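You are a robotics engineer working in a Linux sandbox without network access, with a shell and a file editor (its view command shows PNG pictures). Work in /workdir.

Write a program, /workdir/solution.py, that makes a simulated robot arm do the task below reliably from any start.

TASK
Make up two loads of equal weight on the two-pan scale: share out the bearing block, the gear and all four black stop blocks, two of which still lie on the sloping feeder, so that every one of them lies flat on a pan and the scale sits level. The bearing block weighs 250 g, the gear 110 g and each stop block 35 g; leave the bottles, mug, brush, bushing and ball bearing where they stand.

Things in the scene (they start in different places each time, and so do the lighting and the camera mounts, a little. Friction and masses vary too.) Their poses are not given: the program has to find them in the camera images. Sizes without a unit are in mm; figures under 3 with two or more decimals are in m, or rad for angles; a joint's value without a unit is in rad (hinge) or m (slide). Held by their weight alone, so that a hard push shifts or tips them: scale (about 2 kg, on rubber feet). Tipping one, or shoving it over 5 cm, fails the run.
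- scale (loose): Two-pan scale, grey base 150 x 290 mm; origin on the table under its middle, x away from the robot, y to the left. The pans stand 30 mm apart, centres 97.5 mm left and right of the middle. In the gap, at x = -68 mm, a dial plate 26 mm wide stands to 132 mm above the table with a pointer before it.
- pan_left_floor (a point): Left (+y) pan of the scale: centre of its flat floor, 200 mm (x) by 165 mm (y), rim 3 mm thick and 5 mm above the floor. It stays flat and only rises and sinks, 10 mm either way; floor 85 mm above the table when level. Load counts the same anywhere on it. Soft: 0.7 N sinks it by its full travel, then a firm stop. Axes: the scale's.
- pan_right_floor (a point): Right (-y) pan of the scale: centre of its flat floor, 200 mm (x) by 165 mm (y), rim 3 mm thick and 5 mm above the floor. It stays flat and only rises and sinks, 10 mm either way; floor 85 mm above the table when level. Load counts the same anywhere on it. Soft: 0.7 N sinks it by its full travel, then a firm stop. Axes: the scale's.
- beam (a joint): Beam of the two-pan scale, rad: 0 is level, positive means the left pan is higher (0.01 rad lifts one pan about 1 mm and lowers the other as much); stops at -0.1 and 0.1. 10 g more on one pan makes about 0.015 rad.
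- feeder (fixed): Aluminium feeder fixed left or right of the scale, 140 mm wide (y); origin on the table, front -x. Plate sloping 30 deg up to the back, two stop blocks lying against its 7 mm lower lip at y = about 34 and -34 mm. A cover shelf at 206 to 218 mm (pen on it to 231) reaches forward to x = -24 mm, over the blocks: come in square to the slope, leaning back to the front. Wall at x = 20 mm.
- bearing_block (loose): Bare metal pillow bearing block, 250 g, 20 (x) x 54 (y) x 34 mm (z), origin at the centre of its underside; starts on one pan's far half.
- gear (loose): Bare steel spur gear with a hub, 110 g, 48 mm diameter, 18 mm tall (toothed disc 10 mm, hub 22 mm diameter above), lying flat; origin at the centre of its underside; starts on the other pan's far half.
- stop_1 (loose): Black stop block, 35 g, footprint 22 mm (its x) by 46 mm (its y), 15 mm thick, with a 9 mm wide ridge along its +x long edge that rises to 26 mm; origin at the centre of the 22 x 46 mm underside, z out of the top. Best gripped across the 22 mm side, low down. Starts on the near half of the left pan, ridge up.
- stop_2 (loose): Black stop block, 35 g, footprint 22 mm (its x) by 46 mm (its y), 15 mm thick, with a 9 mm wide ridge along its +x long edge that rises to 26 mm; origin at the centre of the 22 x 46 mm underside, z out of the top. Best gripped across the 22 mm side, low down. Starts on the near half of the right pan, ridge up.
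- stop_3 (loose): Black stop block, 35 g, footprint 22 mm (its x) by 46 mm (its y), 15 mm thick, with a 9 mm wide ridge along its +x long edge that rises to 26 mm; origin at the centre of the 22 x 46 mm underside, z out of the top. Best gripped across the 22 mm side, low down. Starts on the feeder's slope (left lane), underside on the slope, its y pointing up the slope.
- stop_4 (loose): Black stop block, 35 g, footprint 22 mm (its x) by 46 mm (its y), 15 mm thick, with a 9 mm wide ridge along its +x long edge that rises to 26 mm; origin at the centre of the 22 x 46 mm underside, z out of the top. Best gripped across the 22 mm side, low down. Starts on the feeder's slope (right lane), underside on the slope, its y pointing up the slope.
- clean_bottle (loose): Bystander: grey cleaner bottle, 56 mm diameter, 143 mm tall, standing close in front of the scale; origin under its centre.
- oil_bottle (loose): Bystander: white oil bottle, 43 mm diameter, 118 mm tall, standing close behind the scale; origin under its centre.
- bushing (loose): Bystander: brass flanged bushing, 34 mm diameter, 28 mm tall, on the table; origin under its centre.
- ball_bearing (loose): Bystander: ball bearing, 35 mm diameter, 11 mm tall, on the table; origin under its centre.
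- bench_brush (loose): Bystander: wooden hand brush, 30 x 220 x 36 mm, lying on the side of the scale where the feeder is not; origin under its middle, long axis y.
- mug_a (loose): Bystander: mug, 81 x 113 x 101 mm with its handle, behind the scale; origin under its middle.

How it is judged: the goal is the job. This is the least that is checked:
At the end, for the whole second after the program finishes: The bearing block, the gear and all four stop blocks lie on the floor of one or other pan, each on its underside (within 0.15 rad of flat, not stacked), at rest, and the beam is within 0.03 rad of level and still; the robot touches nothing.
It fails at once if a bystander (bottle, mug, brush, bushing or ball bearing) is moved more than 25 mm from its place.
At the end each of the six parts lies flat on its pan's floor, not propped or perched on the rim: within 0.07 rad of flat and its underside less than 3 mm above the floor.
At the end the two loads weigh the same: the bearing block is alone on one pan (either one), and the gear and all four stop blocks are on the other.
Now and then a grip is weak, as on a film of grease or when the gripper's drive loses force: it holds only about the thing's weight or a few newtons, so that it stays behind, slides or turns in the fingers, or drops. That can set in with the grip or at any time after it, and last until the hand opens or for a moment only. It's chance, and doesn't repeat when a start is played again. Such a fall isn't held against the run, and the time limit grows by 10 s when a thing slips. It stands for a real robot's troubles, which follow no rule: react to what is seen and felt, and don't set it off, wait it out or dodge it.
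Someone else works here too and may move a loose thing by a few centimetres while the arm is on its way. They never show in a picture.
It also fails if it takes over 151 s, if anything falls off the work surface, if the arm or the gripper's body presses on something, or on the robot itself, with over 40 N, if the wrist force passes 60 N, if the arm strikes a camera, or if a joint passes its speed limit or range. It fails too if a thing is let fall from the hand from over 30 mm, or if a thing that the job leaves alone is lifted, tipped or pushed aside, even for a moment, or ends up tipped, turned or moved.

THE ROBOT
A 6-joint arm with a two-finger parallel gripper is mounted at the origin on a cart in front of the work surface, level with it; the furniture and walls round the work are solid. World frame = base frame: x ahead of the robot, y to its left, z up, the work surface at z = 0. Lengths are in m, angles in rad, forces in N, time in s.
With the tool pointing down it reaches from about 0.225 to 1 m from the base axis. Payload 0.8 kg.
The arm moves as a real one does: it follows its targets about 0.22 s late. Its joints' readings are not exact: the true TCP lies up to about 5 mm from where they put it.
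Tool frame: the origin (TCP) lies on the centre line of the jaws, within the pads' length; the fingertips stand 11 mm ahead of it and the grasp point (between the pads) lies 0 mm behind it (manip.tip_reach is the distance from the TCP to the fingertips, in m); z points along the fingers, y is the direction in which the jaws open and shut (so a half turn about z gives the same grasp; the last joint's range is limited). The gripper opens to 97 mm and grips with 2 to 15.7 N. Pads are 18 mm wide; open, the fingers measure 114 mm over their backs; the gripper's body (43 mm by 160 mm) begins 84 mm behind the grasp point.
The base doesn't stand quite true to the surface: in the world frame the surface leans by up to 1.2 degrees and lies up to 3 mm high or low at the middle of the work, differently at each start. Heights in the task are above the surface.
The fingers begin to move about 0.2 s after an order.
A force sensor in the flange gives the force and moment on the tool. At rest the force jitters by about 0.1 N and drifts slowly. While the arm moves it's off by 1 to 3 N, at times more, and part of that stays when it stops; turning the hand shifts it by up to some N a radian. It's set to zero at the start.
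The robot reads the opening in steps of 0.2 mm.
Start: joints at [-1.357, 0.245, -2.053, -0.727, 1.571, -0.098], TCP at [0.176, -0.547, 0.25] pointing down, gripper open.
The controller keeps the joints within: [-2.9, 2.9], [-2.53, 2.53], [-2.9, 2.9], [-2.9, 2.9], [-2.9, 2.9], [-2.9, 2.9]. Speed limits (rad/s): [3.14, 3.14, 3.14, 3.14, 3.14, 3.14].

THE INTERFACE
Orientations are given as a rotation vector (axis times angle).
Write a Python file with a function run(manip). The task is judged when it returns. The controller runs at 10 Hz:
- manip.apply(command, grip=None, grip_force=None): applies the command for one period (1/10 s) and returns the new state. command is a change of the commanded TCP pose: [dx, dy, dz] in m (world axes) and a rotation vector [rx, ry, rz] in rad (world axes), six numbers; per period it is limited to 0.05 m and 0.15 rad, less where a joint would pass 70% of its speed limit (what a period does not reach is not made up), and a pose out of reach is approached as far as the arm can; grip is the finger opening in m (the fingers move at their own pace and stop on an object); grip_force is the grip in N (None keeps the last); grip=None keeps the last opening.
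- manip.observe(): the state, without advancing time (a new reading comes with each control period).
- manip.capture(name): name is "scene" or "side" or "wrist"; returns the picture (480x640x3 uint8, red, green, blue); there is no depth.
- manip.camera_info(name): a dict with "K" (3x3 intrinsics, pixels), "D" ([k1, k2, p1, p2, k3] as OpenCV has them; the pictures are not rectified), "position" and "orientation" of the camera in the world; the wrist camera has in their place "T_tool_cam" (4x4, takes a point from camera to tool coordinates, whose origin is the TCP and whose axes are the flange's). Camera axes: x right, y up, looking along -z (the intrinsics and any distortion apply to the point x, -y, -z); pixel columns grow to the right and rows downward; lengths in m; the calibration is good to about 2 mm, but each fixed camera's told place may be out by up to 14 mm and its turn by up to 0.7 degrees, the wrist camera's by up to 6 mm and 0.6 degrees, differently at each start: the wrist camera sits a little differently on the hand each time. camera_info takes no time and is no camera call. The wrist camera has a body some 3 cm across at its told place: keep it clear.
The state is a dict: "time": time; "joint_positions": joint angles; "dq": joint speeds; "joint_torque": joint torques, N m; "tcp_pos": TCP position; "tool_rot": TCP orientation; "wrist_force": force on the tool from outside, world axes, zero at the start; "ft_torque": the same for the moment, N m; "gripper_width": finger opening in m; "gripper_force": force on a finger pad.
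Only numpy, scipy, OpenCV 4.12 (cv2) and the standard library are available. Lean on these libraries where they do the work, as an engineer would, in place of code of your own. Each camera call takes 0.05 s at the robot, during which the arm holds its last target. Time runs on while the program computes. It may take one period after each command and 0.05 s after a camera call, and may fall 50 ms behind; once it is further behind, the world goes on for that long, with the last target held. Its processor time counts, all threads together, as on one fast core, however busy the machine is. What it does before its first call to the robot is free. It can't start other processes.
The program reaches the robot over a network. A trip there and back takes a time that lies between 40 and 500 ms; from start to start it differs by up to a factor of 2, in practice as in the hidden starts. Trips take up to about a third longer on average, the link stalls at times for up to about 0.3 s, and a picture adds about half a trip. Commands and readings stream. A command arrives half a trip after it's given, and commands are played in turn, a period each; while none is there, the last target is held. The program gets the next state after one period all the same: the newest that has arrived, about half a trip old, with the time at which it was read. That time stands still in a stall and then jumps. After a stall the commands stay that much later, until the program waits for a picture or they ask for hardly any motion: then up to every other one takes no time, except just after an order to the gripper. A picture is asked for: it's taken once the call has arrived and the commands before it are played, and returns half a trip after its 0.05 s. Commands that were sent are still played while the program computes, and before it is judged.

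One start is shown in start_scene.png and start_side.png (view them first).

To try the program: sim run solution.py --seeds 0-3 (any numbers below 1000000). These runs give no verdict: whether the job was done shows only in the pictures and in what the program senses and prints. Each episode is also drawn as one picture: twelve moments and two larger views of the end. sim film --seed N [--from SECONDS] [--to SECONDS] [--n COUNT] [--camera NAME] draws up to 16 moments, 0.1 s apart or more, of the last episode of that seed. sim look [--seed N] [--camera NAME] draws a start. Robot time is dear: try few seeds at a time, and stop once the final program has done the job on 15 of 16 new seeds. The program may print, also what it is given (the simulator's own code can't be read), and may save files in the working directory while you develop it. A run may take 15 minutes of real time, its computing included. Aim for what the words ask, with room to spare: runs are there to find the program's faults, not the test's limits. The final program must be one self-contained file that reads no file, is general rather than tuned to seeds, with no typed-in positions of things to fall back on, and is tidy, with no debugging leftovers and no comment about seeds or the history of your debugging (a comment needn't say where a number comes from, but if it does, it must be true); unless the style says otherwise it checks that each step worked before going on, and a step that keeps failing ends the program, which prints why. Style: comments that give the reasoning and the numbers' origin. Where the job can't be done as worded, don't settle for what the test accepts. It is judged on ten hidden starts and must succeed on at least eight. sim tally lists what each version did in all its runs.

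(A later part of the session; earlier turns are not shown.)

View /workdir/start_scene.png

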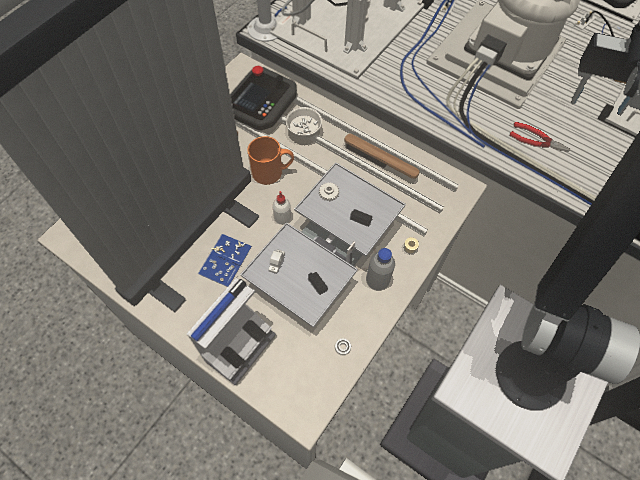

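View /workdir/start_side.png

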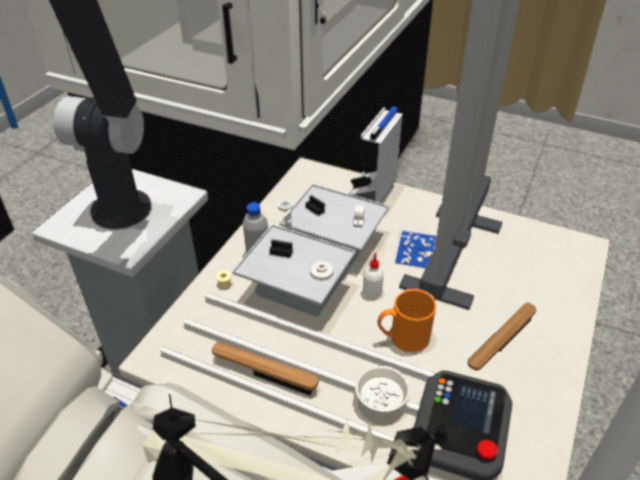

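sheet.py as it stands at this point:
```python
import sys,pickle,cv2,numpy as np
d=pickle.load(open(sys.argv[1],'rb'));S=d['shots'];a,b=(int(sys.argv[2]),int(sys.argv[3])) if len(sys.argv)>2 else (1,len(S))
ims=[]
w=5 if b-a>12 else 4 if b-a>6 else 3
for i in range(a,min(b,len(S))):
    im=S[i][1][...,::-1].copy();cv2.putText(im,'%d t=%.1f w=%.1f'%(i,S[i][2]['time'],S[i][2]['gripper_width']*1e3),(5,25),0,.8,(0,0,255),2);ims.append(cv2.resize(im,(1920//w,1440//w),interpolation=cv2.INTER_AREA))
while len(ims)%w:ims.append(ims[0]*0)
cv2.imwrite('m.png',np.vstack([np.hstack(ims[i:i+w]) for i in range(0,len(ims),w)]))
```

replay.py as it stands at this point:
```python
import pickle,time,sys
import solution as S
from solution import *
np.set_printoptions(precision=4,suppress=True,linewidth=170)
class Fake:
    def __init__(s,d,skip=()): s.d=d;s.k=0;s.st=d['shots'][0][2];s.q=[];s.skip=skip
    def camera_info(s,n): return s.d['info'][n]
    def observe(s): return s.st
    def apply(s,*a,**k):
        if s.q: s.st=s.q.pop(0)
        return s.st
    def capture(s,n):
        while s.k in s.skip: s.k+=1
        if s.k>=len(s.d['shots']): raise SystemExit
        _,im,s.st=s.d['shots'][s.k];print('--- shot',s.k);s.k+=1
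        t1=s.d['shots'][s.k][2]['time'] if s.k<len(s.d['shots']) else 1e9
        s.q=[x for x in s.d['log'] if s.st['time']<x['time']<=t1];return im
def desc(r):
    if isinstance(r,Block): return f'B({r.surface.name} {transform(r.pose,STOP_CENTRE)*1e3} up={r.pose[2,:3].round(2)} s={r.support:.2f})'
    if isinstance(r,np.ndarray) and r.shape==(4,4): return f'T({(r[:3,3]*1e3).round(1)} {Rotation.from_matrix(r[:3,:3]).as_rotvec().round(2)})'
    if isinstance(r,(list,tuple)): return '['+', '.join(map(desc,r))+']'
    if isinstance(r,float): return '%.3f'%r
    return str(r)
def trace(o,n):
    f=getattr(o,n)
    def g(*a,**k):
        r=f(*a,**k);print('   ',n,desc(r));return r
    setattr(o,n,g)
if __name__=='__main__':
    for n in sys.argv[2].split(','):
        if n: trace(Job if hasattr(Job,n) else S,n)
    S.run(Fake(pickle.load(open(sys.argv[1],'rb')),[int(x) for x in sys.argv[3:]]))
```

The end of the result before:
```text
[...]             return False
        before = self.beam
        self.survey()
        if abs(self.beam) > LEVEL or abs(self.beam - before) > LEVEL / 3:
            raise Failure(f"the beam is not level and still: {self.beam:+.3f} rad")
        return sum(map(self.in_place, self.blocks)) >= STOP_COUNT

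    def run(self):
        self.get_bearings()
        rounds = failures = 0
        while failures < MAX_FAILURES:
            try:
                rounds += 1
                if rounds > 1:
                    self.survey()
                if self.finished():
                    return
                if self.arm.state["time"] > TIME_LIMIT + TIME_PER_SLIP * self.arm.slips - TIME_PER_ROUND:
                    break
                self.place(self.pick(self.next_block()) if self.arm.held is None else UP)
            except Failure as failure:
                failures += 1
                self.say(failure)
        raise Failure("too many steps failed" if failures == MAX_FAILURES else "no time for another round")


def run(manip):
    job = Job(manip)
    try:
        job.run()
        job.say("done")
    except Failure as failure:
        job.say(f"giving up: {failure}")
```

```bash
cd /workdir; python3 sheet.py d/r212236.pkl 5 11; python3 replay.py d/r212236.pkl search_feeder,fit_block 2>&1| cut -c1-170 | sed -n '1,3p;/shot 5/,/shot 11/p'
```

View /workdir/m.png

```text
--- shot 0
    search_feeder T([ 563. -273.    0.] [0. 0. 0.])
--- shot 1
--- shot 5
    fit_block [T([ 543.9 -317.6   53.5] [ 0.41 -0.41 -1.53]), 1.000]
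    fit_block [T([ 439.5 -211.8   14.2] [ 1.71 -1.9   0.62]), 0.000]
    fit_block [T([ 440.2 -207.9    6.6] [ 1.29  1.16 -1.28]), 0.000]
    fit_block [T([ 438.  -226.5   14.1] [-1.92 -1.73 -0.71]), 0.000]
    fit_block [T([ 437.7 -232.6    6.5] [-1.28 -1.16 -1.29]), 0.000]
--- shot 6
    fit_block [T([ 545.4 -318.7   54.1] [ 0.41 -0.41 -1.53]), 0.992]
    fit_block [T([ 545.6 -318.5   53.4] [ 0.42 -0.4  -1.53]), 1.000]
--- shot 7
    fit_block [T([489.5 175.1 106.5] [ 0.01  0.   -1.67]), 0.971]
    fit_block [T([516.  119.1  93.5] [-0.01 -0.    1.51]), 1.000]
    fit_block [T([552.   74.8  92.1] [-0.01  0.    1.47]), 0.957]
--- shot 8
    fit_block [T([516.9 119.9  88. ] [ 0.   -0.01  1.51]), 1.000]
    fit_block [T([553.1  75.6  87.7] [ 0.   -0.01  1.47]), 0.981]
    fit_block [T([488.6 175.4  88. ] [ 0.01  0.   -1.67]), 0.985]
  30.8 s  3 of 4 stop blocks in place, beam at +0.046 rad
--- shot 9
    fit_block [T([ 514.8 -318.9   39.3] [-0.   -0.52  0.01]), 0.511]
    fit_block [T([ 514.8 -316.8   39.3] [ 0.81 -0.   -3.03]), 0.319]
    fit_block [T([ 509.3 -318.5   66.1] [-0.04  2.62 -0.01]), 0.375]
    fit_block [T([ 518.7 -319.6   54.1] [ 2.71  0.01 -1.57]), 0.490]
--- shot 10
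    fit_block [T([399.8  30.6  -3.6] [ 0.01  0.   -2.2 ]), 0.300]
    fit_block [T([390.7  23.    8. ] [-0.81  1.41  0.81]), 0.321]
    fit_block [T([395.1  23.7  15.4] [-2.16 -1.5  -0.8 ]), 0.231]
    fit_block [T([398.9  25.2  23.5] [-2.37 -2.05 -0.01]), 0.244]
    fit_block [T([399.   32.5  -3.8] [ 0.01  0.   -2.11]), 0.153]
    fit_block [T([390.8  23.    8.1] [-0.81  1.41  0.81]), 0.321]
    fit_block [T([394.1  24.1  15.4] [-2.23 -1.42 -0.82]), 0.260]
    fit_block [T([398.8  25.   23.6] [-2.37 -2.06 -0.01]), 0.250]
--- shot 11
```

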